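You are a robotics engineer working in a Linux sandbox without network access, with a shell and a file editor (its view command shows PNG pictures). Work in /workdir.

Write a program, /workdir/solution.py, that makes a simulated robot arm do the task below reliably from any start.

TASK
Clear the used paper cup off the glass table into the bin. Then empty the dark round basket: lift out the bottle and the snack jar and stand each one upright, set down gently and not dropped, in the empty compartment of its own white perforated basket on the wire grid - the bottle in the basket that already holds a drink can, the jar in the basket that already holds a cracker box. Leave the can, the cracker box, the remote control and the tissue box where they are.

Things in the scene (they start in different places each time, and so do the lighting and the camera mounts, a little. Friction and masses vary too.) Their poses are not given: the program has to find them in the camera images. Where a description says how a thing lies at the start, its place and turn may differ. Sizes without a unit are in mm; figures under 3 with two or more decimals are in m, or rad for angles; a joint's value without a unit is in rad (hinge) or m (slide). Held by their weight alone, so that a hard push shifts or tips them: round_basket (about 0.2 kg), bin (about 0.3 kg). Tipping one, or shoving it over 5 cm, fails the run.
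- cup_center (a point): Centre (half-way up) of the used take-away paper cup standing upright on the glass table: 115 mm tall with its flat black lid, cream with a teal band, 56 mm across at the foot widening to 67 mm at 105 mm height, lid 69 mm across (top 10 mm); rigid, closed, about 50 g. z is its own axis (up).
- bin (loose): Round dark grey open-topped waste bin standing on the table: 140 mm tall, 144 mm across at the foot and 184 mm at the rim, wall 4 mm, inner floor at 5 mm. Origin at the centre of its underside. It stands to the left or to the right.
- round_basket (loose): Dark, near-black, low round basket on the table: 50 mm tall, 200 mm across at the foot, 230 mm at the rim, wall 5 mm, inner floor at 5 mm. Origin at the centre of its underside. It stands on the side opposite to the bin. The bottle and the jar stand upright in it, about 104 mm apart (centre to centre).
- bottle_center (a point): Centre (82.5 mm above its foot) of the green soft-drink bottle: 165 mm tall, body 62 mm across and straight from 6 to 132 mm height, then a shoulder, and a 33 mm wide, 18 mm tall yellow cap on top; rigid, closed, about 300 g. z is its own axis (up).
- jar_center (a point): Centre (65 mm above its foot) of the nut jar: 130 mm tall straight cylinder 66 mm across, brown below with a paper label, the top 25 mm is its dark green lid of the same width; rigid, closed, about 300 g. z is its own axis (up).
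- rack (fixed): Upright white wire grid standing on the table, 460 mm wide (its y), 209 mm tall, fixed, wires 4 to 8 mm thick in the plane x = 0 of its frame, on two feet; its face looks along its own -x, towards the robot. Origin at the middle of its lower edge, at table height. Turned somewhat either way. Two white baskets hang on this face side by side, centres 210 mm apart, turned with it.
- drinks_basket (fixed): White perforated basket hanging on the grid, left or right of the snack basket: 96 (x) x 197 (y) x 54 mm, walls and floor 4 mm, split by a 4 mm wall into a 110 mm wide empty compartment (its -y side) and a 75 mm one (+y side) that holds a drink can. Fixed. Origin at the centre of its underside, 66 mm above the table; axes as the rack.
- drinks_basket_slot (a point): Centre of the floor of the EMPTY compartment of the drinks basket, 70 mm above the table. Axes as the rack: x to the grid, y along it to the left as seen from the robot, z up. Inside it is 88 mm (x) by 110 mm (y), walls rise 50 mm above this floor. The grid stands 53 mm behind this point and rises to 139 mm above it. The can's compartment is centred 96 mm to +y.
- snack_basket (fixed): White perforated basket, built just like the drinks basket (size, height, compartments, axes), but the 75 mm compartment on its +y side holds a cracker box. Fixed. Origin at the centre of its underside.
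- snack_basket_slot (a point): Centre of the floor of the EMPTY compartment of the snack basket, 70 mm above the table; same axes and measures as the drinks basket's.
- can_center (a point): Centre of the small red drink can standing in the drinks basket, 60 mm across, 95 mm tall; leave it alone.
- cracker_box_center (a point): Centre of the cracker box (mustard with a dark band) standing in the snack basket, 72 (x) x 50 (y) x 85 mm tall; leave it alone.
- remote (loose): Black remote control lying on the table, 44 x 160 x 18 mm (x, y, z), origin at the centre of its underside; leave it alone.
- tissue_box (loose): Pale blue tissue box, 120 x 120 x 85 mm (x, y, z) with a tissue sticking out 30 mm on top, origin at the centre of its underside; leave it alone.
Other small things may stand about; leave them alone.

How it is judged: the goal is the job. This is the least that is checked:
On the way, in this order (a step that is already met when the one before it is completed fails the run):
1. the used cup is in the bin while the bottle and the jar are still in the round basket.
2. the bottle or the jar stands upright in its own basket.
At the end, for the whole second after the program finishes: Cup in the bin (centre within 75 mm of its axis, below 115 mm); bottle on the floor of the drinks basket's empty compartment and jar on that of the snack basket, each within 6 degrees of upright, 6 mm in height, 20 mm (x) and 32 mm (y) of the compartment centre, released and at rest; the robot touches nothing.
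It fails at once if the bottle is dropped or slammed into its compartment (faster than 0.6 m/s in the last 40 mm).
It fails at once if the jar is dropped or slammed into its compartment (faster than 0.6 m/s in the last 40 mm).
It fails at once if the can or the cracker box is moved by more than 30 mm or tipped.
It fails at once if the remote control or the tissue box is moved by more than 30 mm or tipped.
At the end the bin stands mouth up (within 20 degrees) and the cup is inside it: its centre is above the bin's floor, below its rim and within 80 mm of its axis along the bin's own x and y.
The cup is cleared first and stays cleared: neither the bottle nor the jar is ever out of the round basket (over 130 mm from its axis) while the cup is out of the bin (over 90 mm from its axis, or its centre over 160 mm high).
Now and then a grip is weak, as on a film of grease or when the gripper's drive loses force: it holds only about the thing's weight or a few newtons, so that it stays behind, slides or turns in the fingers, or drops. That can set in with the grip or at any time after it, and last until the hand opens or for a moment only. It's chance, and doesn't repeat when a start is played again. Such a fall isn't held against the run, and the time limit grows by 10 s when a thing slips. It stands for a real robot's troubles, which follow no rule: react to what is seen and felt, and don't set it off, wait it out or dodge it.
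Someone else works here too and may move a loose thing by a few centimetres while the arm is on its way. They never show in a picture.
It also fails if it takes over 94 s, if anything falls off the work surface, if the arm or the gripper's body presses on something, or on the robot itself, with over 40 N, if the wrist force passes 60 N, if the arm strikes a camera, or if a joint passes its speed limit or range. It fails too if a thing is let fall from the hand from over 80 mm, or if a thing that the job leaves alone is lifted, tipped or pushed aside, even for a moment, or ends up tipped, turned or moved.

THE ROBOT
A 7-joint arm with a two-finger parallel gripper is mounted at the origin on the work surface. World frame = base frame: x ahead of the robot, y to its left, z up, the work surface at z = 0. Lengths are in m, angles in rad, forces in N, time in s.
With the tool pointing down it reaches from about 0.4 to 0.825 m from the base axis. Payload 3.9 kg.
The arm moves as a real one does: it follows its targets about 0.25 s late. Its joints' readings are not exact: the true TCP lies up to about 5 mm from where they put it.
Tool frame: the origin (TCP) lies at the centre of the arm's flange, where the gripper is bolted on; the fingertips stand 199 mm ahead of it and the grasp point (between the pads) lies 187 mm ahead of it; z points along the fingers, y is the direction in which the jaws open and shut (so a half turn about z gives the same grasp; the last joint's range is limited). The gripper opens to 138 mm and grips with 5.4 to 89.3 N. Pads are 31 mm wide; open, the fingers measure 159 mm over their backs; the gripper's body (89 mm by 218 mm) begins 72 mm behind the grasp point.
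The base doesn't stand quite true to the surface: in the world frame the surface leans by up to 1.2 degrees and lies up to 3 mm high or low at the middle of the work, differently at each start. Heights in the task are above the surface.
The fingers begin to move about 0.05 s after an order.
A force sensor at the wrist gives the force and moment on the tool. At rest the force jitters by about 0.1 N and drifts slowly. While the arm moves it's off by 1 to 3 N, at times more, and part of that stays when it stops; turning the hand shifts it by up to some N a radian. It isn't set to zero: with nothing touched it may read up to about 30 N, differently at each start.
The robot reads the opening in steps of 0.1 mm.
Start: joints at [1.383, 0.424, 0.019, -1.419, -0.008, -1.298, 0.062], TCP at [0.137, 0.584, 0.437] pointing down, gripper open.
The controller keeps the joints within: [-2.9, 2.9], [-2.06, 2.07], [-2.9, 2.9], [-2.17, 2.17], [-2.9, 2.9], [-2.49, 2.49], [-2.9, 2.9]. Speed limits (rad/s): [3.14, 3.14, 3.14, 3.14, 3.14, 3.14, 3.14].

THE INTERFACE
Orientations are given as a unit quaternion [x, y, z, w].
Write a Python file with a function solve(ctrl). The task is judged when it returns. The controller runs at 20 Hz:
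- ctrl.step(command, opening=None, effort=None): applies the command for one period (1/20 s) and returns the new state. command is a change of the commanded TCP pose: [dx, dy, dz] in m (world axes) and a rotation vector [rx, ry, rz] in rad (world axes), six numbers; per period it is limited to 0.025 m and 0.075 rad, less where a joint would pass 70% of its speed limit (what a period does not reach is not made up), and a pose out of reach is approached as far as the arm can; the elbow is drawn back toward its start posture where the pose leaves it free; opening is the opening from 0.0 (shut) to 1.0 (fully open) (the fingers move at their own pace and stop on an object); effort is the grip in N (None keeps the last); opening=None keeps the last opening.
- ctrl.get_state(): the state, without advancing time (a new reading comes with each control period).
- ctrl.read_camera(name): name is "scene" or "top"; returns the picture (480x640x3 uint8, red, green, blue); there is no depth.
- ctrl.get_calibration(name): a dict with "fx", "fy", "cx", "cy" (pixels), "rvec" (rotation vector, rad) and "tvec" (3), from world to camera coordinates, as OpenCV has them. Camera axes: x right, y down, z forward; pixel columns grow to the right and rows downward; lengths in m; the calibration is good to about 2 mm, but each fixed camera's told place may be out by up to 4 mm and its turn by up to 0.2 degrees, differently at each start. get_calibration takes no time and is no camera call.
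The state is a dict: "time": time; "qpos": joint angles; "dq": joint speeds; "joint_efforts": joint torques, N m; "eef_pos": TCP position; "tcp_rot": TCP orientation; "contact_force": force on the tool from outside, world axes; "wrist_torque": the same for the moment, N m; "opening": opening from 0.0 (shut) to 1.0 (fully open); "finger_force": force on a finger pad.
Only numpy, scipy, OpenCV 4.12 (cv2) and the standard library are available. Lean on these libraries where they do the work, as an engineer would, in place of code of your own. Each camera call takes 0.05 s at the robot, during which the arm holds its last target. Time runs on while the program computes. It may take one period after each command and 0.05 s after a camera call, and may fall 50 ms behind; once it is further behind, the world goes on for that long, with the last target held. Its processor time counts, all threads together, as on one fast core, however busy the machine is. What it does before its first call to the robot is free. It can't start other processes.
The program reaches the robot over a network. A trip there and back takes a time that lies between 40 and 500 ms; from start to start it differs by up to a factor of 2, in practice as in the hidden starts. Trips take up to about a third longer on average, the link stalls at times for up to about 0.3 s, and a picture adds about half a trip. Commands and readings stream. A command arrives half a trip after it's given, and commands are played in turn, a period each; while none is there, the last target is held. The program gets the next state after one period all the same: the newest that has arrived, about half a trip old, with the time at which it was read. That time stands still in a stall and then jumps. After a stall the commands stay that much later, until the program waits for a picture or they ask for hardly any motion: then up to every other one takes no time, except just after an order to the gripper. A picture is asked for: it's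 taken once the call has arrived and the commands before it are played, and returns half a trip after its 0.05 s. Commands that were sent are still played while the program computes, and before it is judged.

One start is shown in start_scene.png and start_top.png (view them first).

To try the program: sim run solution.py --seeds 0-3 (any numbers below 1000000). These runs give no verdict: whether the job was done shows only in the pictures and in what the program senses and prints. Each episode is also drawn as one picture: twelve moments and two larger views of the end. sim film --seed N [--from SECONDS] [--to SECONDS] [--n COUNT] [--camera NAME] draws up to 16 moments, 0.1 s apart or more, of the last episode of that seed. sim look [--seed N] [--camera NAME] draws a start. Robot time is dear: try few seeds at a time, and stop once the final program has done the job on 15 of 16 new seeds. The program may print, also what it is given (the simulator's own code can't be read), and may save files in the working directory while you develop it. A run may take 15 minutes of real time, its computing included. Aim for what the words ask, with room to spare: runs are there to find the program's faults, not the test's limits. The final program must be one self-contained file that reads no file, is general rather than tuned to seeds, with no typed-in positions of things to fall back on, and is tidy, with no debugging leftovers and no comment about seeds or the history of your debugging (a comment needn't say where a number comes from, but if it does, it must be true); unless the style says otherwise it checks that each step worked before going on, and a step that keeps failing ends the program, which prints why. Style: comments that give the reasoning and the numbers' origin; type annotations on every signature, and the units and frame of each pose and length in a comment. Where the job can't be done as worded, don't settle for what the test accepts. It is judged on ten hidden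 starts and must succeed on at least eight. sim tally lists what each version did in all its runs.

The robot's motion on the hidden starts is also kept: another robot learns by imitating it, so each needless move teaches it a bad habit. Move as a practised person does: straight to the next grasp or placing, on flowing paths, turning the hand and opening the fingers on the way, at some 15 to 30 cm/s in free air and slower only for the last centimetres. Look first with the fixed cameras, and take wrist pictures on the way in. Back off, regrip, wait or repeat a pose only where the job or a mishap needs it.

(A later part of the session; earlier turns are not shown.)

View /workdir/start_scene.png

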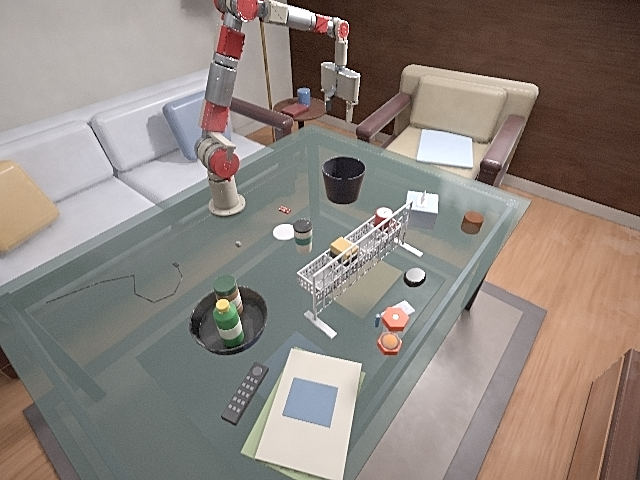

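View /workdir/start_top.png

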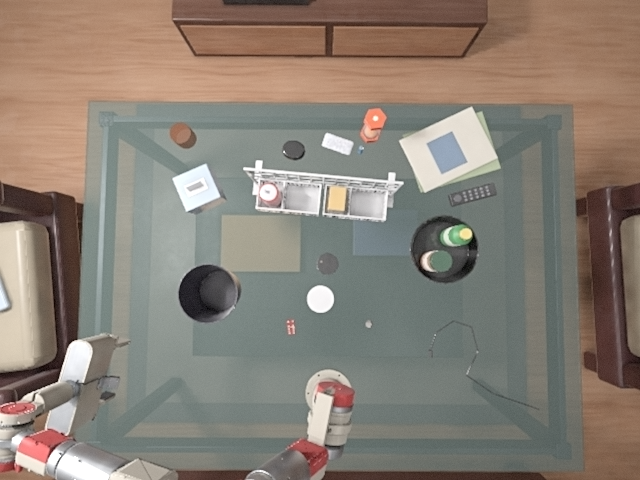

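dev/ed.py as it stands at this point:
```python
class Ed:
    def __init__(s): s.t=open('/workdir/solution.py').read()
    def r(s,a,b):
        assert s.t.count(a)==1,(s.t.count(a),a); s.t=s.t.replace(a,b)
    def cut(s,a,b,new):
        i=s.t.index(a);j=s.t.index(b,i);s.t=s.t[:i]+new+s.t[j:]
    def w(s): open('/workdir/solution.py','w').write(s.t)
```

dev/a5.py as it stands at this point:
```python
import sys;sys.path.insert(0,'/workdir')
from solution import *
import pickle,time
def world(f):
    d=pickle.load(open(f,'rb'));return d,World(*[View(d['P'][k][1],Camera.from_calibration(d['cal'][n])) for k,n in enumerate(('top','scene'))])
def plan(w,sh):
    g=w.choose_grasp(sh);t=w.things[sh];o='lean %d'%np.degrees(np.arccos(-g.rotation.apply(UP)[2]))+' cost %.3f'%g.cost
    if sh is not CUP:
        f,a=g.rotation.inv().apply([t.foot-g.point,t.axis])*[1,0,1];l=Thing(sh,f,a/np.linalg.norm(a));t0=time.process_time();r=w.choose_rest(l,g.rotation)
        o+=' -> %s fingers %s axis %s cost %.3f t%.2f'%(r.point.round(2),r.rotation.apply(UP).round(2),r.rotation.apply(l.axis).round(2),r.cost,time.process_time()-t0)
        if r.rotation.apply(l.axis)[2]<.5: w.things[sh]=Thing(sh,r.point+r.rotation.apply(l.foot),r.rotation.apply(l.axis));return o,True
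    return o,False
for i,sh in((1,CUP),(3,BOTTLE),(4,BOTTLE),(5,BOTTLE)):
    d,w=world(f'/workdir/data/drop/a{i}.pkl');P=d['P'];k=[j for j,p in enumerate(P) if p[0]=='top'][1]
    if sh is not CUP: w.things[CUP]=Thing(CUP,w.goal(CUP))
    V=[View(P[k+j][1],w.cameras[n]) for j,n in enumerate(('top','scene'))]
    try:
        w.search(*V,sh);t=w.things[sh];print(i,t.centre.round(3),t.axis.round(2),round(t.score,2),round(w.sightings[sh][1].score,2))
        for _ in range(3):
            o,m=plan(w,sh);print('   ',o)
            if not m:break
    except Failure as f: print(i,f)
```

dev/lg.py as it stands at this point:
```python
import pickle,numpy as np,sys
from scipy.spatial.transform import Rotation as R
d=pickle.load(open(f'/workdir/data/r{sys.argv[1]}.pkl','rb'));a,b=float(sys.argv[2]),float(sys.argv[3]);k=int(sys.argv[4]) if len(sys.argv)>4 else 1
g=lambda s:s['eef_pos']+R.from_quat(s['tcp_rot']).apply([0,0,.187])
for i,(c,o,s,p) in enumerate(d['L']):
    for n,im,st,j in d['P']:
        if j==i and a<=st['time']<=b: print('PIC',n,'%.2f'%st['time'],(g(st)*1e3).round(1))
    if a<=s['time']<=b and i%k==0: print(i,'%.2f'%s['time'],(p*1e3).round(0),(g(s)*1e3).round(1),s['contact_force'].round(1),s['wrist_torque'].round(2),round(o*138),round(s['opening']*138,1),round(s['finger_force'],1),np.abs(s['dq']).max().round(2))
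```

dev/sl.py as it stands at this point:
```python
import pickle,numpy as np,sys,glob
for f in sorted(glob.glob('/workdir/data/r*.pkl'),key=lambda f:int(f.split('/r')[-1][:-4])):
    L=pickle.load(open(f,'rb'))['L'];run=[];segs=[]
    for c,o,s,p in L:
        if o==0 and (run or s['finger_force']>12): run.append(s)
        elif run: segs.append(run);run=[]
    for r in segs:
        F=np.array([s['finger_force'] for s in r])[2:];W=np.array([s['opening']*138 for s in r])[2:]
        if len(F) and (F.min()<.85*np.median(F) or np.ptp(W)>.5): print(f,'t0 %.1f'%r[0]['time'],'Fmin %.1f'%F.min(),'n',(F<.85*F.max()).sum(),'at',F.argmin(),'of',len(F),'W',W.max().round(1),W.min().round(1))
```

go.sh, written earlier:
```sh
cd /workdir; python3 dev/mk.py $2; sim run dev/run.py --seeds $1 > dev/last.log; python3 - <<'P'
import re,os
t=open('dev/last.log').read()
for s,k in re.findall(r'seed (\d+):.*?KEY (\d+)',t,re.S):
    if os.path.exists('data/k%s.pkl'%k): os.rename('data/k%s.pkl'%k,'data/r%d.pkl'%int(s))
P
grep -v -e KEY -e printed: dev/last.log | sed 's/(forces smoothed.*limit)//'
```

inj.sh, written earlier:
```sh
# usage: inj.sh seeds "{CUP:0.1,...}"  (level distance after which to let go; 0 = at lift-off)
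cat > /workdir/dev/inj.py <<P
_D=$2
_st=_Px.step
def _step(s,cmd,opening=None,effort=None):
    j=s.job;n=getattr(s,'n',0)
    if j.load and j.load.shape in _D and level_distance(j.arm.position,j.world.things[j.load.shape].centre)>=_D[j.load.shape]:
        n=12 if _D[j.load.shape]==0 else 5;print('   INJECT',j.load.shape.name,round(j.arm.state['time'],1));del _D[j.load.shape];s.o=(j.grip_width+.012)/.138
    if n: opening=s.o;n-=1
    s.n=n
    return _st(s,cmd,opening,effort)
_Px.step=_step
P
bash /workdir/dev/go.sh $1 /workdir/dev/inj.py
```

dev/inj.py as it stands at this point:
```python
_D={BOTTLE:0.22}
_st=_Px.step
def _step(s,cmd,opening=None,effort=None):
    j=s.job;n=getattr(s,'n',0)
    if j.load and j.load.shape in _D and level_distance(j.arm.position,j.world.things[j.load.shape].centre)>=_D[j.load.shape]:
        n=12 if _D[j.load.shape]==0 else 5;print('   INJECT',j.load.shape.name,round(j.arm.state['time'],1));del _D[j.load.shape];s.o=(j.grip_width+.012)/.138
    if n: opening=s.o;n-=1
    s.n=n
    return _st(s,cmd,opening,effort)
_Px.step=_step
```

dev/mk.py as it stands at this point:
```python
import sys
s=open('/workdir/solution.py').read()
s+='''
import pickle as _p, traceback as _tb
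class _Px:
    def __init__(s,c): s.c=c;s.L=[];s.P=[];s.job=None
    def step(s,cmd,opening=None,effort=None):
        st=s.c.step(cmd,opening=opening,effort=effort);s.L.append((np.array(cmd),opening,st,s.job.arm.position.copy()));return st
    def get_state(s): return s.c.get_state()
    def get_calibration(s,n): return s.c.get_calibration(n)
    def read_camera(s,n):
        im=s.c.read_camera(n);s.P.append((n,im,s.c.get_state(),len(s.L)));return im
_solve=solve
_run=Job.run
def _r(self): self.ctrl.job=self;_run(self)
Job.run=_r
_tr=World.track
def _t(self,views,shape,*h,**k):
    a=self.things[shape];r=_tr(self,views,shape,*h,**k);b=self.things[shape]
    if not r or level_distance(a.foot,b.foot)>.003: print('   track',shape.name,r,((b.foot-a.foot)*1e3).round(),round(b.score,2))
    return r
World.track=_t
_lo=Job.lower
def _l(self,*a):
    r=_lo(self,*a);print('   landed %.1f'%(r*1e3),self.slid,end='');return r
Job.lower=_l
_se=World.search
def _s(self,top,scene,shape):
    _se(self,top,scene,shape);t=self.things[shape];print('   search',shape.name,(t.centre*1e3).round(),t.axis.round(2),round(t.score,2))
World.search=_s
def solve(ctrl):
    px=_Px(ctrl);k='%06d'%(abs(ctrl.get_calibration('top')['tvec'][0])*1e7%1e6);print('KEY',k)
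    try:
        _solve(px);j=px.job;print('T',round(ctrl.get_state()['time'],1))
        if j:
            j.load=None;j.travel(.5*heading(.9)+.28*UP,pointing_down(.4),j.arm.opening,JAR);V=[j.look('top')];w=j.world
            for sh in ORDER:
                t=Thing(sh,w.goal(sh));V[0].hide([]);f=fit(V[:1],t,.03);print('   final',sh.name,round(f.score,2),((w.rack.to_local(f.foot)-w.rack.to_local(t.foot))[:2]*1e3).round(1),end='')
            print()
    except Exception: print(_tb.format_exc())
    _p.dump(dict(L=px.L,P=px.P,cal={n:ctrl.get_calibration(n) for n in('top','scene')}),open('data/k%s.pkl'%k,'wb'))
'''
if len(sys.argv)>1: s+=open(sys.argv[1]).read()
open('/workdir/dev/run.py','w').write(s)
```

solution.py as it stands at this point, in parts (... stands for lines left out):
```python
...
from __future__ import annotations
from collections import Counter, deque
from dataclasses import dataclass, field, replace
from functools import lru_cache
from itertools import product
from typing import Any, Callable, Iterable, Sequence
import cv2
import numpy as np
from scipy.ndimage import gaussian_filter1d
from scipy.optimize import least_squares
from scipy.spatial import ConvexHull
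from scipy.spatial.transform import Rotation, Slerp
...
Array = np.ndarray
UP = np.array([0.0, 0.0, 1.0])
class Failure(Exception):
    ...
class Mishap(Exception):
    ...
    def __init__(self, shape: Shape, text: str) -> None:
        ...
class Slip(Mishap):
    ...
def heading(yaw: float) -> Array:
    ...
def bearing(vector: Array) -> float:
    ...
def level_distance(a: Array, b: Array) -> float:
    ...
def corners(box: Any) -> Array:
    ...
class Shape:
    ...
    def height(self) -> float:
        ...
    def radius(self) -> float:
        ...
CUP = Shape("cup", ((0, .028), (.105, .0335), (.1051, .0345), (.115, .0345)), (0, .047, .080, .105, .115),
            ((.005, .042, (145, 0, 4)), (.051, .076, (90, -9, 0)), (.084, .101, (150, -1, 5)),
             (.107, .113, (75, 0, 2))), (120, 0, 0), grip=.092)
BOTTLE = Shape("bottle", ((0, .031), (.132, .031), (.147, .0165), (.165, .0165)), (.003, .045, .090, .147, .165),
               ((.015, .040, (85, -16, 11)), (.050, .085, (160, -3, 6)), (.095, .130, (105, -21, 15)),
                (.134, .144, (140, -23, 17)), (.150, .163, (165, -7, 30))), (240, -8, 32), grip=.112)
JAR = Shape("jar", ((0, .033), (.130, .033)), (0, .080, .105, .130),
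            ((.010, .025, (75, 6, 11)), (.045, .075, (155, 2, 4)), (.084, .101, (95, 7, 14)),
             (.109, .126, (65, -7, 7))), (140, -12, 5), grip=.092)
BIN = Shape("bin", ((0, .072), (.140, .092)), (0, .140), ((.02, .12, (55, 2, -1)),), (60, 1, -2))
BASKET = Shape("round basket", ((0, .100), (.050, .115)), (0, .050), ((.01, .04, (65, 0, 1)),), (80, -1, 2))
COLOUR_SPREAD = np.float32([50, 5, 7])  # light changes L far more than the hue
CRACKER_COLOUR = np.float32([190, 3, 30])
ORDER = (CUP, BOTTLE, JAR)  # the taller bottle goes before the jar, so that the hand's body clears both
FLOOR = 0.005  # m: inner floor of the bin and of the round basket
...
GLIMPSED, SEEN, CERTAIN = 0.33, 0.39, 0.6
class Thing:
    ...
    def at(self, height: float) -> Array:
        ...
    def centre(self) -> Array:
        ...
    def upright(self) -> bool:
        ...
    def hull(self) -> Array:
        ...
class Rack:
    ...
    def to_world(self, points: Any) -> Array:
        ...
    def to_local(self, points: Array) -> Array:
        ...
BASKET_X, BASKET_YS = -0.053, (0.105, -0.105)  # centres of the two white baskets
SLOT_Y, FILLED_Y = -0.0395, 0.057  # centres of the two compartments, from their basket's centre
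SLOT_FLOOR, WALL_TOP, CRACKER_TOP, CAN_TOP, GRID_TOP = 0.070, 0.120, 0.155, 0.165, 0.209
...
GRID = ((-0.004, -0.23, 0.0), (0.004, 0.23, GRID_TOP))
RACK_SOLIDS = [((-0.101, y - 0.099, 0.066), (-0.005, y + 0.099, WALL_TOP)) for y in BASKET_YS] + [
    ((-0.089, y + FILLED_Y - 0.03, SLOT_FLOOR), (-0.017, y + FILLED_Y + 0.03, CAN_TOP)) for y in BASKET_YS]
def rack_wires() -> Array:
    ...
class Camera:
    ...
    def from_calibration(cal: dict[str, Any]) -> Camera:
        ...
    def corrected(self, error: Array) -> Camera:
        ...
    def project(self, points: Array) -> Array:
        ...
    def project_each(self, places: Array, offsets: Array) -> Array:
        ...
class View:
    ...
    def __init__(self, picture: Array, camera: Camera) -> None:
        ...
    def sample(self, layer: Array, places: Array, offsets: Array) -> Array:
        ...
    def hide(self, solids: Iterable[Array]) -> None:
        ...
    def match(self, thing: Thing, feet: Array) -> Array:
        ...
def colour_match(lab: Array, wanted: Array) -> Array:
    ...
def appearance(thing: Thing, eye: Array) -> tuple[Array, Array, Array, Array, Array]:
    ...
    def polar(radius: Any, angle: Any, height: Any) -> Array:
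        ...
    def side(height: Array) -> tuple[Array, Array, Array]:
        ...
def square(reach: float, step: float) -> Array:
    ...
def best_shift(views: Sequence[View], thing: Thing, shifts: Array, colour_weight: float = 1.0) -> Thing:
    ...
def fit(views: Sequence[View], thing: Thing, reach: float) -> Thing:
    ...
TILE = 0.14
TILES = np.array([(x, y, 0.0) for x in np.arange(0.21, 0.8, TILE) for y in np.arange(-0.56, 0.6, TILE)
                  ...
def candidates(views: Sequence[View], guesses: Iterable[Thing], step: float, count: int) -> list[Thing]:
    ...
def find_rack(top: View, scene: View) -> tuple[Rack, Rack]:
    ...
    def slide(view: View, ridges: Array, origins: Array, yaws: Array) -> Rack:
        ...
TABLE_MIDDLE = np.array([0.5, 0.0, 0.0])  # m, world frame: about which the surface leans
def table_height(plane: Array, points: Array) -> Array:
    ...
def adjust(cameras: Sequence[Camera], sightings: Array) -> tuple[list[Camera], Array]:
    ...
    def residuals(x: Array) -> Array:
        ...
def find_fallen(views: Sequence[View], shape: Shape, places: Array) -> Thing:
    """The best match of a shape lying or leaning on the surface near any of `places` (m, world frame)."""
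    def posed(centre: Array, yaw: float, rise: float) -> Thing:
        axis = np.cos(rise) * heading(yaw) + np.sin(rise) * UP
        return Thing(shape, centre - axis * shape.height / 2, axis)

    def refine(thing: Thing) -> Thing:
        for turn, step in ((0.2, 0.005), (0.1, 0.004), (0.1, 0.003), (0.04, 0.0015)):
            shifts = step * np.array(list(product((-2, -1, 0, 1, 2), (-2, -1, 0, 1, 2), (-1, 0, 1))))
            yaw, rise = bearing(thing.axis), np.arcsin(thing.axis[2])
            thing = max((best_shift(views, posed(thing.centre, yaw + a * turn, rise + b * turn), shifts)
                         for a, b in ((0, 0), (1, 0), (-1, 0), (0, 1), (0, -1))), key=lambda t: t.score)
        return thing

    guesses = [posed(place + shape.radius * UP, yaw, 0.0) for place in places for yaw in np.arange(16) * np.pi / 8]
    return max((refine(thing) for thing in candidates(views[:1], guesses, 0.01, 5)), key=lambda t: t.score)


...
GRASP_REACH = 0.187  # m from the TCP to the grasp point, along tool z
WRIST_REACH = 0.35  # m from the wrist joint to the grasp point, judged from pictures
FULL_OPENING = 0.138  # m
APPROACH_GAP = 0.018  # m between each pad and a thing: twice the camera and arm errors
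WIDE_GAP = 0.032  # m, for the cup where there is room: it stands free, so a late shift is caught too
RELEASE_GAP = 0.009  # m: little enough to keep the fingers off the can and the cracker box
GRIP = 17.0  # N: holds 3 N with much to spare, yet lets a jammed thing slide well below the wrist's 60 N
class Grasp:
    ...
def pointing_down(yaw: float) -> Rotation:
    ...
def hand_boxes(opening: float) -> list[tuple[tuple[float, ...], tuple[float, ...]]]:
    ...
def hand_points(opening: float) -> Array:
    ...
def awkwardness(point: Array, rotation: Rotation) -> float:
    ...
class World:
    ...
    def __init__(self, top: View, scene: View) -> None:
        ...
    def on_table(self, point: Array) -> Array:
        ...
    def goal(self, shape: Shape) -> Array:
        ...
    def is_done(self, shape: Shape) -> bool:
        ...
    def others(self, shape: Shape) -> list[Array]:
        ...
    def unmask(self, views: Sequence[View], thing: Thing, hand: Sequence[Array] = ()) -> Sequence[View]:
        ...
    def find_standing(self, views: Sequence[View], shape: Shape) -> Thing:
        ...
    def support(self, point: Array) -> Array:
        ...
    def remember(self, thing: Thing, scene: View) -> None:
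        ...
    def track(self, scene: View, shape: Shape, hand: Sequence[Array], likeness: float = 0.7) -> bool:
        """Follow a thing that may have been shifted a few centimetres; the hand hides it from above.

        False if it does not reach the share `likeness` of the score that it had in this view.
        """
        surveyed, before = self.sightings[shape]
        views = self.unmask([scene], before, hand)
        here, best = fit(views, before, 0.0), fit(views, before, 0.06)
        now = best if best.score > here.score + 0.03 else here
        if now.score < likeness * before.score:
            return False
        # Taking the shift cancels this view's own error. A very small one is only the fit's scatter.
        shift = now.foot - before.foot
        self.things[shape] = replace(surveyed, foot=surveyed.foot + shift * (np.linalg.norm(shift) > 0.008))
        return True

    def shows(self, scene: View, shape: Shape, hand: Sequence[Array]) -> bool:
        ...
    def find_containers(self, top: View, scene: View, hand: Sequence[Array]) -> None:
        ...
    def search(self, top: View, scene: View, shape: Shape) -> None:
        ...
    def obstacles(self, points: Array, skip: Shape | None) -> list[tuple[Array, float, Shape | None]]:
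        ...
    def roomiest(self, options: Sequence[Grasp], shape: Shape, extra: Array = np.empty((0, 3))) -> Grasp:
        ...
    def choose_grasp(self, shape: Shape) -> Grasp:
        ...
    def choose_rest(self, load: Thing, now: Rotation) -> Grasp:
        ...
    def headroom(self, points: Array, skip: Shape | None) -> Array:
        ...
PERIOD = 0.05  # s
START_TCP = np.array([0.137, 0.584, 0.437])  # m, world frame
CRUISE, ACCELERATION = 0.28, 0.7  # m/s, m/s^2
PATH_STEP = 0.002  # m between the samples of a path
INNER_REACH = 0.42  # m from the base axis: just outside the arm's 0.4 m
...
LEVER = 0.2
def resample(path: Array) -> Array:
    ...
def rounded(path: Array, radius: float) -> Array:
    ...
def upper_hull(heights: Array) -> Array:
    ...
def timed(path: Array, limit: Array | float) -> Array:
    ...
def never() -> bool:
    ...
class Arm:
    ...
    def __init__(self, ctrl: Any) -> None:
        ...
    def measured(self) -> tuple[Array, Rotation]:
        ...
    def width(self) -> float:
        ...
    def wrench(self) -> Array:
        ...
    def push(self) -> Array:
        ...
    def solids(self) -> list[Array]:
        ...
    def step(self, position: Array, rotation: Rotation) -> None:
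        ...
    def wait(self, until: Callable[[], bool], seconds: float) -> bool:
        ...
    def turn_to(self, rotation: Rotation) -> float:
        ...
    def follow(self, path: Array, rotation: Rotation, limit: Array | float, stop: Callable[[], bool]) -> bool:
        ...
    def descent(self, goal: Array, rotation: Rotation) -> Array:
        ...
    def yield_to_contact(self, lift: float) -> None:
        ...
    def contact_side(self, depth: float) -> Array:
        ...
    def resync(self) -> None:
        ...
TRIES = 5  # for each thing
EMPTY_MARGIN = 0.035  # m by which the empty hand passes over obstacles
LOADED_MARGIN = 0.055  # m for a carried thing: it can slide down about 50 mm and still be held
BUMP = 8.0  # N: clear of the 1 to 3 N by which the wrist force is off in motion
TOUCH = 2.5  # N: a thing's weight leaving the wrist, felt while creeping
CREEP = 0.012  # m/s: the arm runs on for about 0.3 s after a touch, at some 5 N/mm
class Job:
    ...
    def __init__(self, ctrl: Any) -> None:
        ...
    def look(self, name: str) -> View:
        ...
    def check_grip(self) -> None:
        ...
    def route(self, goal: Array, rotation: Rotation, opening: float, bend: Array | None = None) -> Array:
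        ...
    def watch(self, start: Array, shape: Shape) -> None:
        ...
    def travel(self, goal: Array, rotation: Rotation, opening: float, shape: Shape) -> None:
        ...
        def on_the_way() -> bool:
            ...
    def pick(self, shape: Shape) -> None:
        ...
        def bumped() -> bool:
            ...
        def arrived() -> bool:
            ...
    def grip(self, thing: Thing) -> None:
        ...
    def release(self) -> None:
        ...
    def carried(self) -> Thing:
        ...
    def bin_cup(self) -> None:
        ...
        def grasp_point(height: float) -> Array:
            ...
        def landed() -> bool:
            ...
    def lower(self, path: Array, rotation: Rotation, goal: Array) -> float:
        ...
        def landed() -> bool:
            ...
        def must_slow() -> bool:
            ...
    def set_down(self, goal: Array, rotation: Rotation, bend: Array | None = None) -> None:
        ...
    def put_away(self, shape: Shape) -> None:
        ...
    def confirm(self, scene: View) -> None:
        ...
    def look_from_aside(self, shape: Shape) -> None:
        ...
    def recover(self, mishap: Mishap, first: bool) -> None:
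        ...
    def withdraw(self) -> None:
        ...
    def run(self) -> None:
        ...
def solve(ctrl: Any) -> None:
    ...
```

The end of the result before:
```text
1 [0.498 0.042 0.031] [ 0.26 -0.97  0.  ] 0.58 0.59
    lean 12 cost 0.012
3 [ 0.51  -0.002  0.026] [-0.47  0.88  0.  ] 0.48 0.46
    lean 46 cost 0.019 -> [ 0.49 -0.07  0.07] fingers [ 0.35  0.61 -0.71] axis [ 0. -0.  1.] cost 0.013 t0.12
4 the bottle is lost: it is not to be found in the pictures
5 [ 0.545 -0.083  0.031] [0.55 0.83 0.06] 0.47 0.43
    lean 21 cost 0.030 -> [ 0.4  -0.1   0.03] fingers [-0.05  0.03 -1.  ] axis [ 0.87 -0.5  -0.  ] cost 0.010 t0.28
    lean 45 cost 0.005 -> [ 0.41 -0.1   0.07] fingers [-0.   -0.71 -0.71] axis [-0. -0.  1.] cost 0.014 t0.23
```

```bash
cd /workdir/dev; python3 - <<'E'
from ed import *
e=Ed()
e.r('''            if other in (BIN, BASKET):  # hollow: only the wall is in the way
''','''            if other is BASKET and level_distance(self.things[shape].centre, self.things[BASKET].foot) < BASKET.radius:
                # For a thing inside it, only its wall is in the way.
''')
e.w()
E
cat >> a5.py <<'E'
    t=find_fallen(V,sh,np.array([w.on_table(t) for t in TILES]));print('      ',t.centre.round(3),[v.match(t,t.foot[None]).ravel().round(2) for v in V])
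    o,tg,su,co,ar=appearance(t,V[0].camera.eye);m=V[0].sample(V[0].lab,t.foot[None],su)[0]
    for b in range(len(sh.bands)): print('        ',m[b*10:b*10+10].mean(0).round(),co[b*10:b*10+10].mean(0).round())
E
python3 a5.py
```

```text
1 [0.498 0.042 0.031] [ 0.26 -0.97  0.  ] 0.58 0.59
    lean 12 cost 0.012
       [0.498 0.042 0.031] [array([0.22, 0.35]), array([0.34, 0.25])]
         [224.  -3.   4.] [201.   0.   6.]
         [174. -11.   1.] [124. -12.   0.]
         [232.  -2.   4.] [207.  -1.   7.]
         [132.  -2.   2.] [104.   0.   3.]
3 [ 0.51  -0.002  0.026] [-0.47  0.88  0.  ] 0.48 0.46
    lean 36 cost 0.024 -> [ 0.41 -0.11  0.07] fingers [-0.71  0.41 -0.57] axis [0. 0. 1.] cost 0.010 t0.09
       [ 0.51  -0.002  0.026] [array([0.26, 0.24]), array([0.25, 0.21])]
         [159. -23.  15.] [118. -22.  15.]
         [227.  -6.   6.] [221.  -4.   8.]
         [118. -18.  12.] [145. -29.  21.]
         [102. -15.  14.] [194. -32.  24.]
         [152.  -5.  16.] [228. -10.  41.]
4 the bottle is lost: it is not to be found in the pictures
       [0.553 0.038 0.029] [array([0.25, 0.27]), array([0.14, 0.08])]
         [171. -24.  16.] [117. -22.  15.]
         [242.  -5.   6.] [221.  -4.   8.]
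         [163. -22.  15.] [145. -29.  21.]
         [125. -20.  18.] [193. -32.  23.]
         [194.  -6.  22.] [228. -10.  41.]
5 [ 0.545 -0.083  0.031] [0.55 0.83 0.06] 0.47 0.43
    lean 21 cost 0.030 -> [ 0.4  -0.1   0.03] fingers [-0.05  0.03 -1.  ] axis [ 0.87 -0.5  -0.  ] cost 0.010 t0.24
    lean 45 cost 0.005 -> [ 0.41 -0.1   0.07] fingers [-0.   -0.71 -0.71] axis [-0. -0.  1.] cost 0.014 t0.21
       [ 0.545 -0.083  0.031] [array([0.25, 0.27]), array([0.19, 0.24])]
         [153. -23.  14.] [117. -22.  15.]
         [231.  -7.   6.] [221.  -4.   8.]
         [144. -21.  13.] [145. -29.  21.]
         [132. -18.  15.] [193. -32.  23.]
         [163.  -6.  18.] [228. -10.  41.]
```

```bash
cd /workdir/dev; python3 - <<'E'
from ed import *
e=Ed()
e.r('''    return max((refine(thing) for thing in candidates(views[:1], guesses, 0.01, 5)), key=lambda t: t.score)
''','''    found = [refine(thing) for thing in candidates(views[:1], guesses, 0.01, 5)]
    # Something so low can be wholly behind the rack for the scene camera: the top view alone counts too, for less.
    found += [replace(thing, score=views[0].match(thing, thing.foot[None]).sum() - 0.08) for thing in found]
    return max(found, key=lambda t: t.score)
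''')
e.r("The best match of a shape lying or leaning on the surface near any of `places` (m, world frame).","The best match, in the top and the scene view, of a shape lying near any of `places` (m, world frame).")
e.r("now = best if best.score > here.score + 0.03 else here","now = best if best.score > max(here.score + 0.03, GLIMPSED - 0.05) else here")
e.w()
E
sed -i 's/    _se(self,top,scene,shape);/    print("   t",end="");_se(self,top,scene,shape);/' mk.py
cd ..; bash dev/inj.sh 1 "{CUP:0.12}"; bash dev/inj.sh 3-6 "{BOTTLE:0.22}"
```

```text
seed 1: ran (58.98 s, 3.7 s of it while the program computed)
  peaks : {'wrist_N': 13.08, 'joint_speed': 0.31}
       INJECT cup 6.8
    7.6 s, cup: it slipped from the fingers
       track cup False [0. 0. 0.] 0.66
       t   search cup [460.  32.  32.] [-0.09 -0.99  0.1 ] 0.55
    26.0 s, cup: it is not to be seen where it was put
       t   search cup [356. 276.  46.] [-0.13 -0.99  0.1 ] 0.5
       landed -1.3 False   landed -1.2 FalseDone.
    T 54.6
       final cup 0.47 [ 6.8 32.7]   final bottle 0.6 [8.2 0.8]   final jar 0.63 [ 1.8 -1.6]
seed 1 drawn, picture: /workdir/pics/film_54_1.png
1 run
seed 3: ran (79.69 s, 4.94 s of it while the program computed)
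  peaks : {'wrist_N': 20.63, 'joint_speed': 0.7}; upsets: ['cup was moved 25 mm at 3.5 s']
       track cup True [-12.  21.   0.] 0.66
       INJECT bottle 16.7
    17.5 s, bottle: it slipped from the fingers
       track bottle False [0. 0. 0.] 0.6
       t   search bottle [432. -12.  24.] [-0.2   0.98  0.  ] 0.49
       landed -11.4 True   t   search bottle [229. 353.  28.] [0. 1. 0.] 0.44
       landed -10.8 False   t   search bottle [269. 417.  87.] [0. 0. 1.] 0.52
       landed 9.3 False   landed 12.4 FalseDone.
    T 76.0
       final cup 0.81 [ 1.6 -9.6]   final bottle 0.55 [-3.  -2.3]   final jar 0.65 [ 1.1 -2.1]
seed 4: ran (26.67 s, 2.02 s of it while the program computed)
  peaks : {'wrist_N': 9.87, 'joint_speed': 0.22}
       INJECT bottle 17.1
    17.9 s, bottle: it slipped from the fingers
       track bottle False [0. 0. 0.] 0.59
       t   search bottle [565.  30.  36.] [ 0.1  -0.99  0.1 ] 0.43
    Stopped: there is no room for the hand round the bottle.
    T 24.1
       final cup 0.74 [0.7 6.7]   final bottle 0.21 [-24.5 -41.5]   final jar 0.25 [-20.9  35.9]
seed 5: ran (84.9 s, 8.1 s of it while the program computed)
  peaks : {'wrist_N': 26.85, 'joint_speed': 0.26}
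       INJECT bottle 17.4
    18.2 s, bottle: it slipped from the fingers
       track bottle False [0. 0. 0.] 0.59
       t   search bottle [545. -87.  31.] [0.56 0.83 0.04] 0.47
       landed 2.4 False   t   search bottle [ 405. -105.   27.] [ 0.86 -0.51  0.  ] 0.53
       track bottle False [0. 0. 0.] 0.53
    46.4 s, bottle: it is not where it was
       t   search bottle [ 405. -105.   27.] [ 0.86 -0.51  0.  ] 0.53
       track bottle False [0. 0. 0.] 0.53
    58.1 s, bottle: it is not where it was
       t   search bottle [ 405. -105.   27.] [ 0.86 -0.51  0.  ] 0.53
       track bottle False [0. 0. 0.] 0.53
    69.2 s, bottle: it is not where it was
       t   search bottle [ 405. -105.   27.] [ 0.86 -0.51  0.  ] 0.52
       track bottle False [0. 0. 0.] 0.52
    80.4 s, bottle: it is not where it was
    Stopped: 5 tries went wrong (bottle: it is not where it was).
    T 80.4
       final cup 0.68 [ 5.8 -3.6]   final bottle 0.2 [-23.2 -38.9]   final jar 0.24 [-24.8  25.9]
seed 6: ran (74.75 s, 4.47 s of it while the program computed)
  peaks : {'wrist_N': 19.96, 'joint_speed': 0.64}
       INJECT bottle 17.6
    18.5 s, bottle: it slipped from the fingers
       track bottle False [0. 0. 0.] 0.51
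       t   search bottle [400.  47.  35.] [-0.87 -0.5   0.  ] 0.47
       landed 5.2 False   t   search bottle [270. 420.  33.] [-1.    0.01  0.04] 0.46
       landed 9.7 False   t   search bottle [275. 426.  84.] [0. 0. 1.] 0.57
       landed -2.5 False   landed -2.5 FalseDone.
    T 70.6
       final cup 0.74 [2.7 0.5]   final bottle 0.59 [ 4.  -0.3]   final jar 0.56 [ 5.6 -5.2]
seed 3 drawn, picture: /workdir/pics/film_58_3.png
seed 4 drawn, picture: /workdir/pics/film_58_4.png
seed 5 drawn, picture: /workdir/pics/film_58_5.png
seed 6 drawn, picture: /workdir/pics/film_58_6.png
4 run
```

View /workdir/pics/film_58_3.png

```bash
cd /workdir; python3 dev/lg.py 3 23 76 8 | awk '{$0=$0; print}' | sed 's/\] \[[^]]*\] \[[^]]*\] \([0-9]\)/] \1/' | cut -c1-110
```

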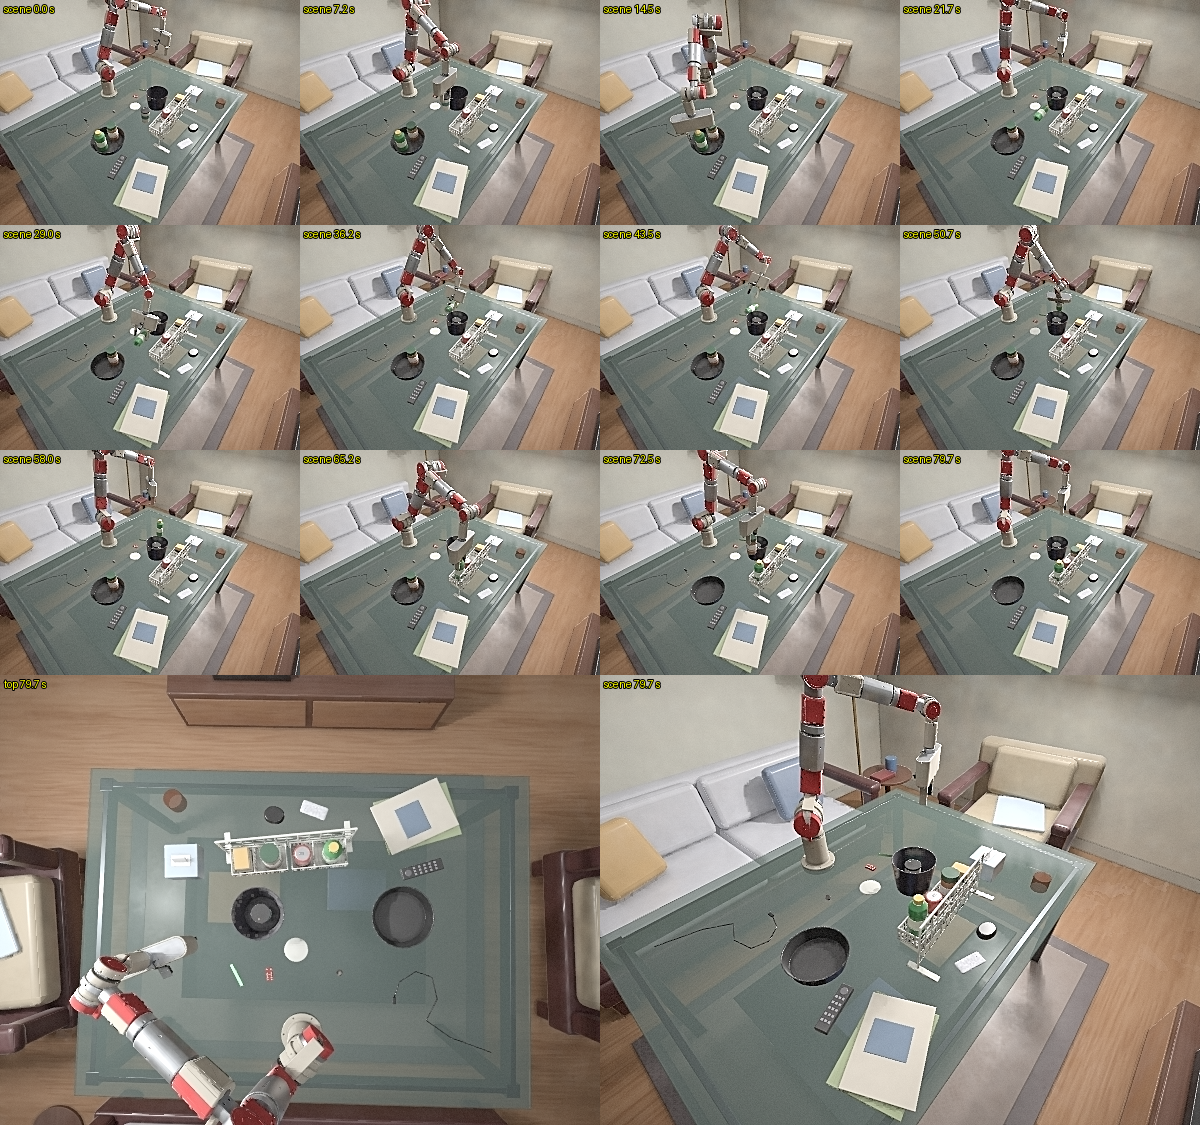

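```text
PIC scene 23.10 [269.8 420.9 280.2]
408 24.76 [273. 414. 278.] [269.8 420.9 280.2] 98 98.0 0.0 0.0
416 25.16 [301. 337. 262.] [271.8 410.9 275.9] 98 98.0 0.0 0.36
424 25.56 [336. 253. 243.] [304.8 331.5 259.3] 98 98.0 0.0 0.96
432 25.96 [379. 181. 226.] [342.3 253.1 243.7] 98 98.0 0.0 1.08
440 26.36 [408.  97. 208.] [383.  177.7 226.4] 98 98.0 0.0 0.99
448 26.77 [421.  16. 180.] [411.9  91.7 207.1] 98 98.0 0.0 0.83
456 27.17 [434. -22. 100.] [427.9  16.9 169.3] 98 98.0 0.0 0.62
464 27.56 [434. -22.  87.] [437.4 -14.4 102.4] 98 98.0 0.0 0.29
PIC scene 28.11 [434.6 -21.7  87.4]
472 28.33 [434. -22.  83.] [434.4 -22.   87.1] 98 98.0 0.0 0.0
480 28.73 [434. -22.  42.] [434.7 -22.2  77. ] 98 98.0 0.0 0.23
488 29.12 [434. -22.  24.] [434.1 -21.5  38.4] 98 98.0 0.0 0.27
496 29.53 [434. -22.  24.] [434.3 -22.   24.6] 0 74.9 0.0 0.02
504 30.00 [434. -22.  45.] [434.4 -21.7  23.9] 0 61.5 6.1 0.01
512 30.39 [434. -22. 148.] [428.8 -24.3  54.7] 0 61.5 17.0 0.55
520 30.81 [429. -13. 224.] [430.3 -23.4 158.6] 0 61.5 17.0 0.67
528 31.18 [405.  72. 229.] [420.8 -12.1 216.2] 0 61.5 17.0 0.29
536 31.60 [372. 177. 229.] [401.   77.1 227.9] 0 61.5 17.0 0.64
544 31.99 [314. 267. 225.] [367.2 177.9 228.5] 0 61.5 17.0 0.65
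552 32.39 [263. 317. 155.] [312.  263.8 219.6] 0 61.5 17.0 0.5
560 32.80 [228. 343.  89.] [262.9 320.1 151.3] 0 61.5 17.0 0.41
568 33.19 [227. 344.  86.] [231.4 342.3  94.6] 0 61.5 17.0 0.11
576 33.60 [227. 344.  83.] [225.7 345.1  86.3] 0 61.5 17.0 0.02
584 34.00 [227. 344.  77.] [226.4 344.3  82.9] 0 61.5 17.0 0.03
592 34.39 [227. 344.  70.] [226.6 344.2  76.5] 0 61.5 17.0 0.04
600 34.81 [227. 344.  62.] [226.6 344.2  69.1] 0 61.5 17.0 0.04
608 35.20 [227. 344.  55.] [226.6 344.2  62.1] 0 61.5 17.0 0.04
616 35.61 [227. 344.  48.] [226.6 344.2  54.8] 0 61.5 17.0 0.04
624 36.00 [227. 344.  41.] [226.6 344.2  47.8] 0 61.5 17.0 0.04
632 36.40 [227. 344.  34.] [226.6 344.2  40.7] 0 61.5 17.0 0.04
640 36.77 [227. 344.  27.] [226.6 344.2  34. ] 0 61.5 17.0 0.04
648 37.19 [227. 344.  21.] [226.6 344.2  26.5] 0 61.5 17.0 0.04
656 37.61 [227. 344.  24.] [226.7 345.2  22.6] 80 63.4 0.0 0.42
664 37.99 [227. 344.  80.] [225.7 341.7  24. ] 80 80.0 0.0 0.12
672 38.39 [196. 372. 147.] [224.8 342.7  84.2] 80 80.0 0.0 0.46
680 38.80 [141. 423. 202.] [192.5 373.3 149.8] 80 80.0 0.0 0.63
688 39.20 [ 85. 474. 256.] [136.3 422.5 203.4] 80 80.0 0.0 0.93
696 39.61 [ 60. 496. 280.] [ 83.7 472.7 256.8] 80 80.0 0.0 0.56
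704 40.00 [ 60. 496. 280.] [ 59.4 493.8 278.1] 80 80.0 0.0 0.05
PIC top 40.32 [ 62.2 495.8 280.2]
PIC scene 40.58 [ 61.2 496.3 280.3]
712 42.29 [ 84. 478. 256.] [ 60.1 497.  280.8] 80 80.0 0.0 0.07
720 42.69 [135. 438. 206.] [ 85.  477.5 252.9] 98 80.0 0.0 0.67
728 43.09 [182. 401. 160.] [138.2 434.5 201.1] 98 97.7 0.0 0.66
736 43.49 [227. 366. 104.] [187.4 396.9 152.4] 98 98.0 0.0 0.49
744 43.88 [229. 365.  91.] [222.8 371.1 103.8] 98 98.0 0.0 0.14
PIC scene 44.44 [229.6 364.6  91.9]
752 44.59 [229. 365.  88.] [229.5 364.6  91.8] 98 98.0 0.0 0.01
760 44.98 [229. 365.  47.] [228.9 364.9  80.9] 98 98.0 0.0 0.14
768 45.40 [229. 365.  29.] [228.6 364.8  42. ] 98 98.0 0.0 0.13
776 45.79 [229. 365.  29.] [228.1 364.7  29.7] 0 61.9 0.8 0.05
784 46.20 [229. 365.  59.] [228.6 364.5  29.7] 0 61.6 17.0 0.01
792 46.60 [238. 376. 115.] [228.9 363.9  68.3] 0 61.6 17.0 0.32
800 46.99 [248. 390. 144.] [237.4 379.8 119.1] 0 61.6 17.0 0.72
808 47.40 [258. 402. 159.] [247.8 389.4 147. ] 0 61.6 17.0 1.51
816 47.79 [270. 418. 151.] [255.8 398.3 158. ] 0 61.6 17.0 2.06
824 48.17 [271. 420. 149.] [275.6 410.2 153. ] 0 61.6 17.0 0.47
832 48.59 [271. 420. 146.] [271.4 418.5 149.6] 0 61.6 17.0 0.03
840 48.98 [271. 420. 124.] [269.4 419.5 142.7] 0 61.6 17.0 0.1
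848 49.39 [271. 420. 108.] [269.7 420.1 121.6] 0 61.6 17.0 0.13
856 49.78 [271. 420. 103.] [270.  419.9 107.3] 0 61.6 17.0 0.05
864 50.19 [271. 420.  98.] [269.9 420.  101.5] 0 61.6 17.0 0.03
872 50.59 [271. 420.  93.] [269.7 420.1  96.8] 0 61.6 17.0 0.03
880 50.99 [271. 420.  88.] [269.6 420.2  92. ] 0 61.6 17.0 0.03
888 51.39 [271. 420.  85.] [269.5 420.8  88.5] 80 61.5 17.0 0.03
896 51.79 [271. 420. 102.] [270.4 420.1  85.7] 80 79.7 0.0 0.03
904 52.19 [270. 420. 195.] [267.5 418.  110.4] 80 80.0 0.0 0.4
912 52.58 [233. 433. 234.] [265.6 420.  194.2] 80 80.0 0.0 0.48
920 52.99 [176. 454. 249.] [226.4 434.7 234.5] 80 80.0 0.0 1.8
928 53.39 [125. 473. 263.] [170.8 445.  242.9] 80 80.0 0.0 2.04
936 53.79 [ 67. 494. 278.] [126.7 464.2 257.3] 80 80.0 0.0 1.89
944 54.18 [ 60. 496. 280.] [ 79.2 484.5 271.2] 80 80.0 0.0 0.41
952 54.58 [ 60. 496. 280.] [ 70.9 493.5 273.6] 80 80.0 0.0 0.12
960 54.98 [ 60. 496. 280.] [ 74.8 494.4 273.5] 80 80.0 0.0 0.11
968 55.40 [ 60. 496. 280.] [ 72.8 494.9 273.6] 80 80.0 0.0 0.09
PIC top 55.71 [ 72.8 495.  273.6]
PIC scene 55.98 [ 72.8 495.  273.6]
976 57.72 [107. 481. 264.] [ 73.9 494.8 273.5] 80 80.0 0.0 0.06
984 58.12 [174. 455. 244.] [110.8 481.3 262.4] 98 80.0 0.0 0.36
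992 58.52 [243. 428. 224.] [182.1 454.  243.5] 98 97.7 0.0 0.64
PIC scene 59.16 [264.9 421.6 208. ]
1000 59.30 [269. 417. 200.] [265.5 421.2 203.9] 98 98.0 0.0 0.03
1008 59.70 [269. 417. 162.] [270.3 417.3 194.4] 98 98.0 0.0 0.16
1016 60.10 [269. 417. 120.] [270.  417.3 157.2] 98 98.0 0.0 0.25
1024 60.50 [269. 417. 117.] [269.5 417.4 121.6] 0 98.0 0.0 0.1
1032 60.90 [269. 417. 118.] [269.6 418.3 117.8] 0 61.5 17.0 0.01
1040 61.30 [273. 410. 175.] [267.1 415.  117.8] 0 61.5 17.0 0.32
1048 61.68 [308. 340. 243.] [271.3 402.9 172.3] 0 61.5 17.0 0.35
1056 62.10 [346. 267. 306.] [309.1 333.  245. ] 0 61.5 17.0 0.41
1064 62.51 [398. 175. 310.] [349.2 258.9 298.8] 0 61.5 17.0 0.55
1072 62.90 [458.  81. 310.] [400.9 170.6 307.5] 0 61.5 17.0 0.68
1080 63.31 [527.  -7. 307.] [463.6  77.7 307.9] 0 61.5 17.0 0.62
1088 63.68 [613. -75. 296.] [529.8  -6.1 304.8] 0 61.5 17.0 0.59
1096 64.10 [659. -84. 261.] [618.1 -73.3 292.2] 0 61.5 17.0 0.51
1104 64.51 [660. -84. 233.] [660.3 -82.8 259.9] 0 61.5 17.0 0.21
1112 64.90 [660. -84. 211.] [660.9 -81.7 231.3] 0 61.5 17.0 0.13
1120 65.26 [660. -84. 193.] [660.6 -81.6 210.8] 0 61.5 17.0 0.12
1128 65.70 [660. -84. 187.] [660.2 -83.8 193.1] 0 61.5 17.0 0.05
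1136 66.10 [660. -84. 196.] [660.5 -83.6 186.6] 80 74.5 0.0 0.08
1144 66.50 [659. -85. 264.] [657.1 -83.2 194.3] 80 80.0 0.0 0.17
1152 66.90 [ 616. -127.  282.] [657.  -86.5 259.8] 80 80.0 0.0 0.23
1160 67.31 [ 542. -200.  252.] [ 614.  -131.2  283.5] 102 80.0 0.0 0.43
1168 67.70 [ 471. -269.  205.] [ 544.6 -201.2  254.3] 102 102.0 0.0 0.45
1176 68.10 [ 434. -306.  166.] [ 501.2 -240.   221.7] 102 102.0 0.0 0.38
PIC scene 68.60 [ 438.7 -302.2  174.6]
1184 69.04 [ 433. -306.  135.] [ 435.5 -303.9  163.1] 102 102.0 0.0 0.08
1192 69.45 [ 433. -306.   96.] [ 433.7 -305.8  128.7] 102 102.0 0.0 0.23
1200 69.83 [ 433. -306.   94.] [ 433.4 -305.8   98.2] 0 102.0 0.0 0.07
1208 70.25 [ 433. -306.  102.] [ 433.7 -305.1   95.1] 0 65.8 17.0 0.02
1216 70.64 [ 434. -303.  180.] [ 425.4 -300.3  102.8] 0 65.8 17.0 0.27
1224 71.06 [ 445. -235.  210.] [ 430.6 -298.8  176.3] 0 65.8 17.0 0.26
1232 71.45 [ 468. -130.  237.] [ 453.  -223.4  214.1] 0 65.8 17.0 0.55
1240 71.79 [500. -27. 269.] [ 470.6 -133.4  235.8] 0 65.8 17.0 0.59
1248 72.25 [551.  68. 290.] [494.1 -40.  263. ] 0 65.8 17.0 0.36
1256 72.65 [624. 122. 270.] [535.8  40.1 289.3] 0 65.8 17.0 0.46
1264 73.04 [635. 125. 223.] [605.  113.9 279.8] 0 65.8 17.0 0.36
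1272 73.45 [635. 125. 201.] [636.6 126.8 236.6] 0 65.8 17.0 0.15
1280 73.84 [635. 125. 179.] [636.1 123.3 207.8] 0 65.8 17.0 0.12
1288 74.26 [635. 125. 169.] [635.4 124.8 184.3] 0 65.8 17.0 0.11
1296 74.63 [635. 125. 176.] [636.  124.7 175.4] 84 65.8 17.0 0.03
1304 75.05 [635. 125. 206.] [634.1 124.2 170.2] 84 83.3 0.0 0.05
1312 75.45 [635. 125. 278.] [634.1 124.2 190.4] 84 84.0 0.0 0.3
PIC scene 75.96 [635.7 123.  273.1]
```

```bash
cd /workdir/dev; python3 - <<'E'
from ed import *
e=Ed()
e.r('''        if not world.track(scene, shape, arm.solids()):
            raise Mishap(shape, "it is not where it was")''','''        # A fallen thing is mostly hidden by the hand, and both cameras have only just seen it.
        if not world.track(scene, shape, arm.solids()) and world.things[shape].upright:
            raise Mishap(shape, "it is not where it was")''')
e.w()
E
cat > rim.py <<'E'
_wi=World.__init__
def _w(self,*a):
    _wi(self,*a);self.true=dict(self.slots);self.slots[BOTTLE]=self.slots[BOTTLE]-.02*heading(self.rack.yaw);self.slots[JAR]=self.slots[JAR]+.014*heading(self.rack.yaw)
World.__init__=_w
_cs=Arm.contact_side
def _c(self,d):
    r=_cs(self,d);print(' side',r.round(2),end='');return r
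Arm.contact_side=_c
E
cd ..; bash dev/go.sh 7,12 dev/rim.py 2>&1 || true; bash dev/inj.sh 14-16 "{JAR:0.17}"; python3 dev/sl.py
```

```text
seed 7: ran (36.96 s, 0.47 s of it while the program computed)
  peaks : {'wrist_N': 27.28, 'joint_speed': 0.31}
       track bin True [-3.  7.  0.] 0.73
       landed 8.7 False   landed 138.9 False27.6 s, jar: it met a rim
     side [ 1.   -0.08  0.  ]   landed 0.4 FalseDone.
    T 32.5
       final cup 0.71 [2.6 1.1]   final bottle 0.57 [13.1 -2.8]   final jar 0.64 [-3.6 -3.2]
seed 12: ran (85.62 s, 4.2 s of it while the program computed)
  peaks : {'wrist_N': 33.62, 'joint_speed': 0.71}
       track bin True [-9.  2.  0.] 0.68
       landed 4.2 False   landed 137.7 False27.0 s, jar: it met a rim
     side [ 0.85 -0.53  0.  ]27.7 s, jar: it slipped from the fingers
       track jar False [0. 0. 0.] 0.72
       t   search jar [458.  34.  36.] [0.85 0.52 0.  ] 0.47
       landed 3.2 False   t   search jar [ 269. -320.   33.] [ 1.   -0.01  0.  ] 0.58
       track jar False [0. 0. 0.] 0.58
       landed 3.5 False   t   search jar [ 272. -418.   67.] [0. 0. 1.] 0.63
       landed 142.7 False76.1 s, jar: it met a rim
     side [0.99 0.16 0.  ]76.8 s, jar: it slipped from the fingers
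       t   search jar [654. 114.  46.] [-0.98  0.    0.2 ] 0.41
    Stopped: there is no room for the hand round the jar.
    T 83.2
       final cup 0.63 [-0.8 -4.1]   final bottle 0.53 [ 9.1 -2.8]   final jar 0.19 [-29.8   6.2]
seed 7 drawn, picture: /workdir/pics/film_60_7.png
seed 12 drawn, picture: /workdir/pics/film_60_12.png
2 run
seed 14: ran (40.59 s, 1.5 s of it while the program computed)
  peaks : {'wrist_N': 35.04, 'joint_speed': 0.22}
       track jar False [0. 0. 0.] 0.6
    15.8 s, bottle: it slipped from the fingers
       track jar False [0. 0. 0.] 0.6
       landed -0.2 False   INJECT jar 30.4
       landed 89.0 True31.0 s, jar: it met a rim
    31.6 s, jar: it slipped from the fingers
       track jar False [0. 0. 0.] 0.6
       tStopped: the jar is lost: it is not to be found in the pictures.
    T 38.2
       final cup 0.75 [7.5 4.3]   final bottle 0.62 [-0.6  2.7]   final jar 0.55 [28.8 15.2]
seed 15: ran (47.82 s, 2.02 s of it while the program computed)
  peaks : {'wrist_N': 10.91, 'joint_speed': 0.23}
       landed -3.1 False   INJECT jar 26.9
    27.8 s, jar: it slipped from the fingers
       track jar False [0. 0. 0.] 0.6
       t   search jar [487. 134.  65.] [0. 0. 1.] 0.57
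       landed 3.5 FalseDone.
    T 43.8
       final cup 0.77 [-0.6  8.8]   final bottle 0.56 [-2.2 -1.8]   final jar 0.53 [ 8.5 -3.4]
seed 16: ran (49.72 s, 1.0 s of it while the program computed)
  peaks : {'wrist_N': 16.4, 'joint_speed': 0.25}; upsets: ['cup was moved 20 mm at 4.2 s']
       track cup True [18. -4.  0.] 0.69
       landed 1.4 False   INJECT jar 28.1
    28.9 s, jar: it slipped from the fingers
       track jar False [0. 0. 0.] 0.69
       t   search jar [ 421. -111.   67.] [0. 0. 1.] 0.65
       landed -0.1 FalseDone.
    T 45.9
       final cup 0.71 [12.7  0.6]   final bottle 0.59 [ 6.3 -2.7]   final jar 0.54 [ 3.4 -7. ]
seed 14 drawn, picture: /workdir/pics/film_63_14.png
seed 15 drawn, picture: /workdir/pics/film_63_15.png
seed 16 drawn, picture: /workdir/pics/film_63_16.png
3 run
/workdir/data/r2.pkl t0 6.3 Fmin 4.1 n 17 at 15 of 19 W 68.5 68.0
/workdir/data/r2.pkl t0 28.6 Fmin 11.9 n 8 at 7 of 134 W 61.7 61.3
/workdir/data/r3.pkl t0 29.6 Fmin 6.1 n 8 at 5 of 152 W 61.5 61.5
/workdir/data/r5.pkl t0 17.7 Fmin 0.0 n 0 at 0 of 10 W 73.6 12.7
/workdir/data/r6.pkl t0 17.9 Fmin 0.0 n 11 at 1 of 12 W 73.8 10.9
/workdir/data/r12.pkl t0 23.7 Fmin 0.0 n 7 at 77 of 79 W 65.8 13.6
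/workdir/data/r12.pkl t0 72.3 Fmin 0.0 n 6 at 82 of 88 W 65.8 0.4
/workdir/data/r14.pkl t0 15.0 Fmin 0.0 n 2 at 16 of 17 W 61.6 15.2
/workdir/data/r14.pkl t0 31.1 Fmin 5.3 n 4 at 7 of 8 W 35.2 14.4
/workdir/data/r15.pkl t0 27.2 Fmin 0.0 n 0 at 0 of 12 W 77.7 1.8
/workdir/data/r16.pkl t0 28.4 Fmin 0.0 n 0 at 0 of 10 W 77.7 10.2
/workdir/data/r18.pkl t0 15.4 Fmin 8.6 n 9 at 8 of 90 W 61.7 61.5
```

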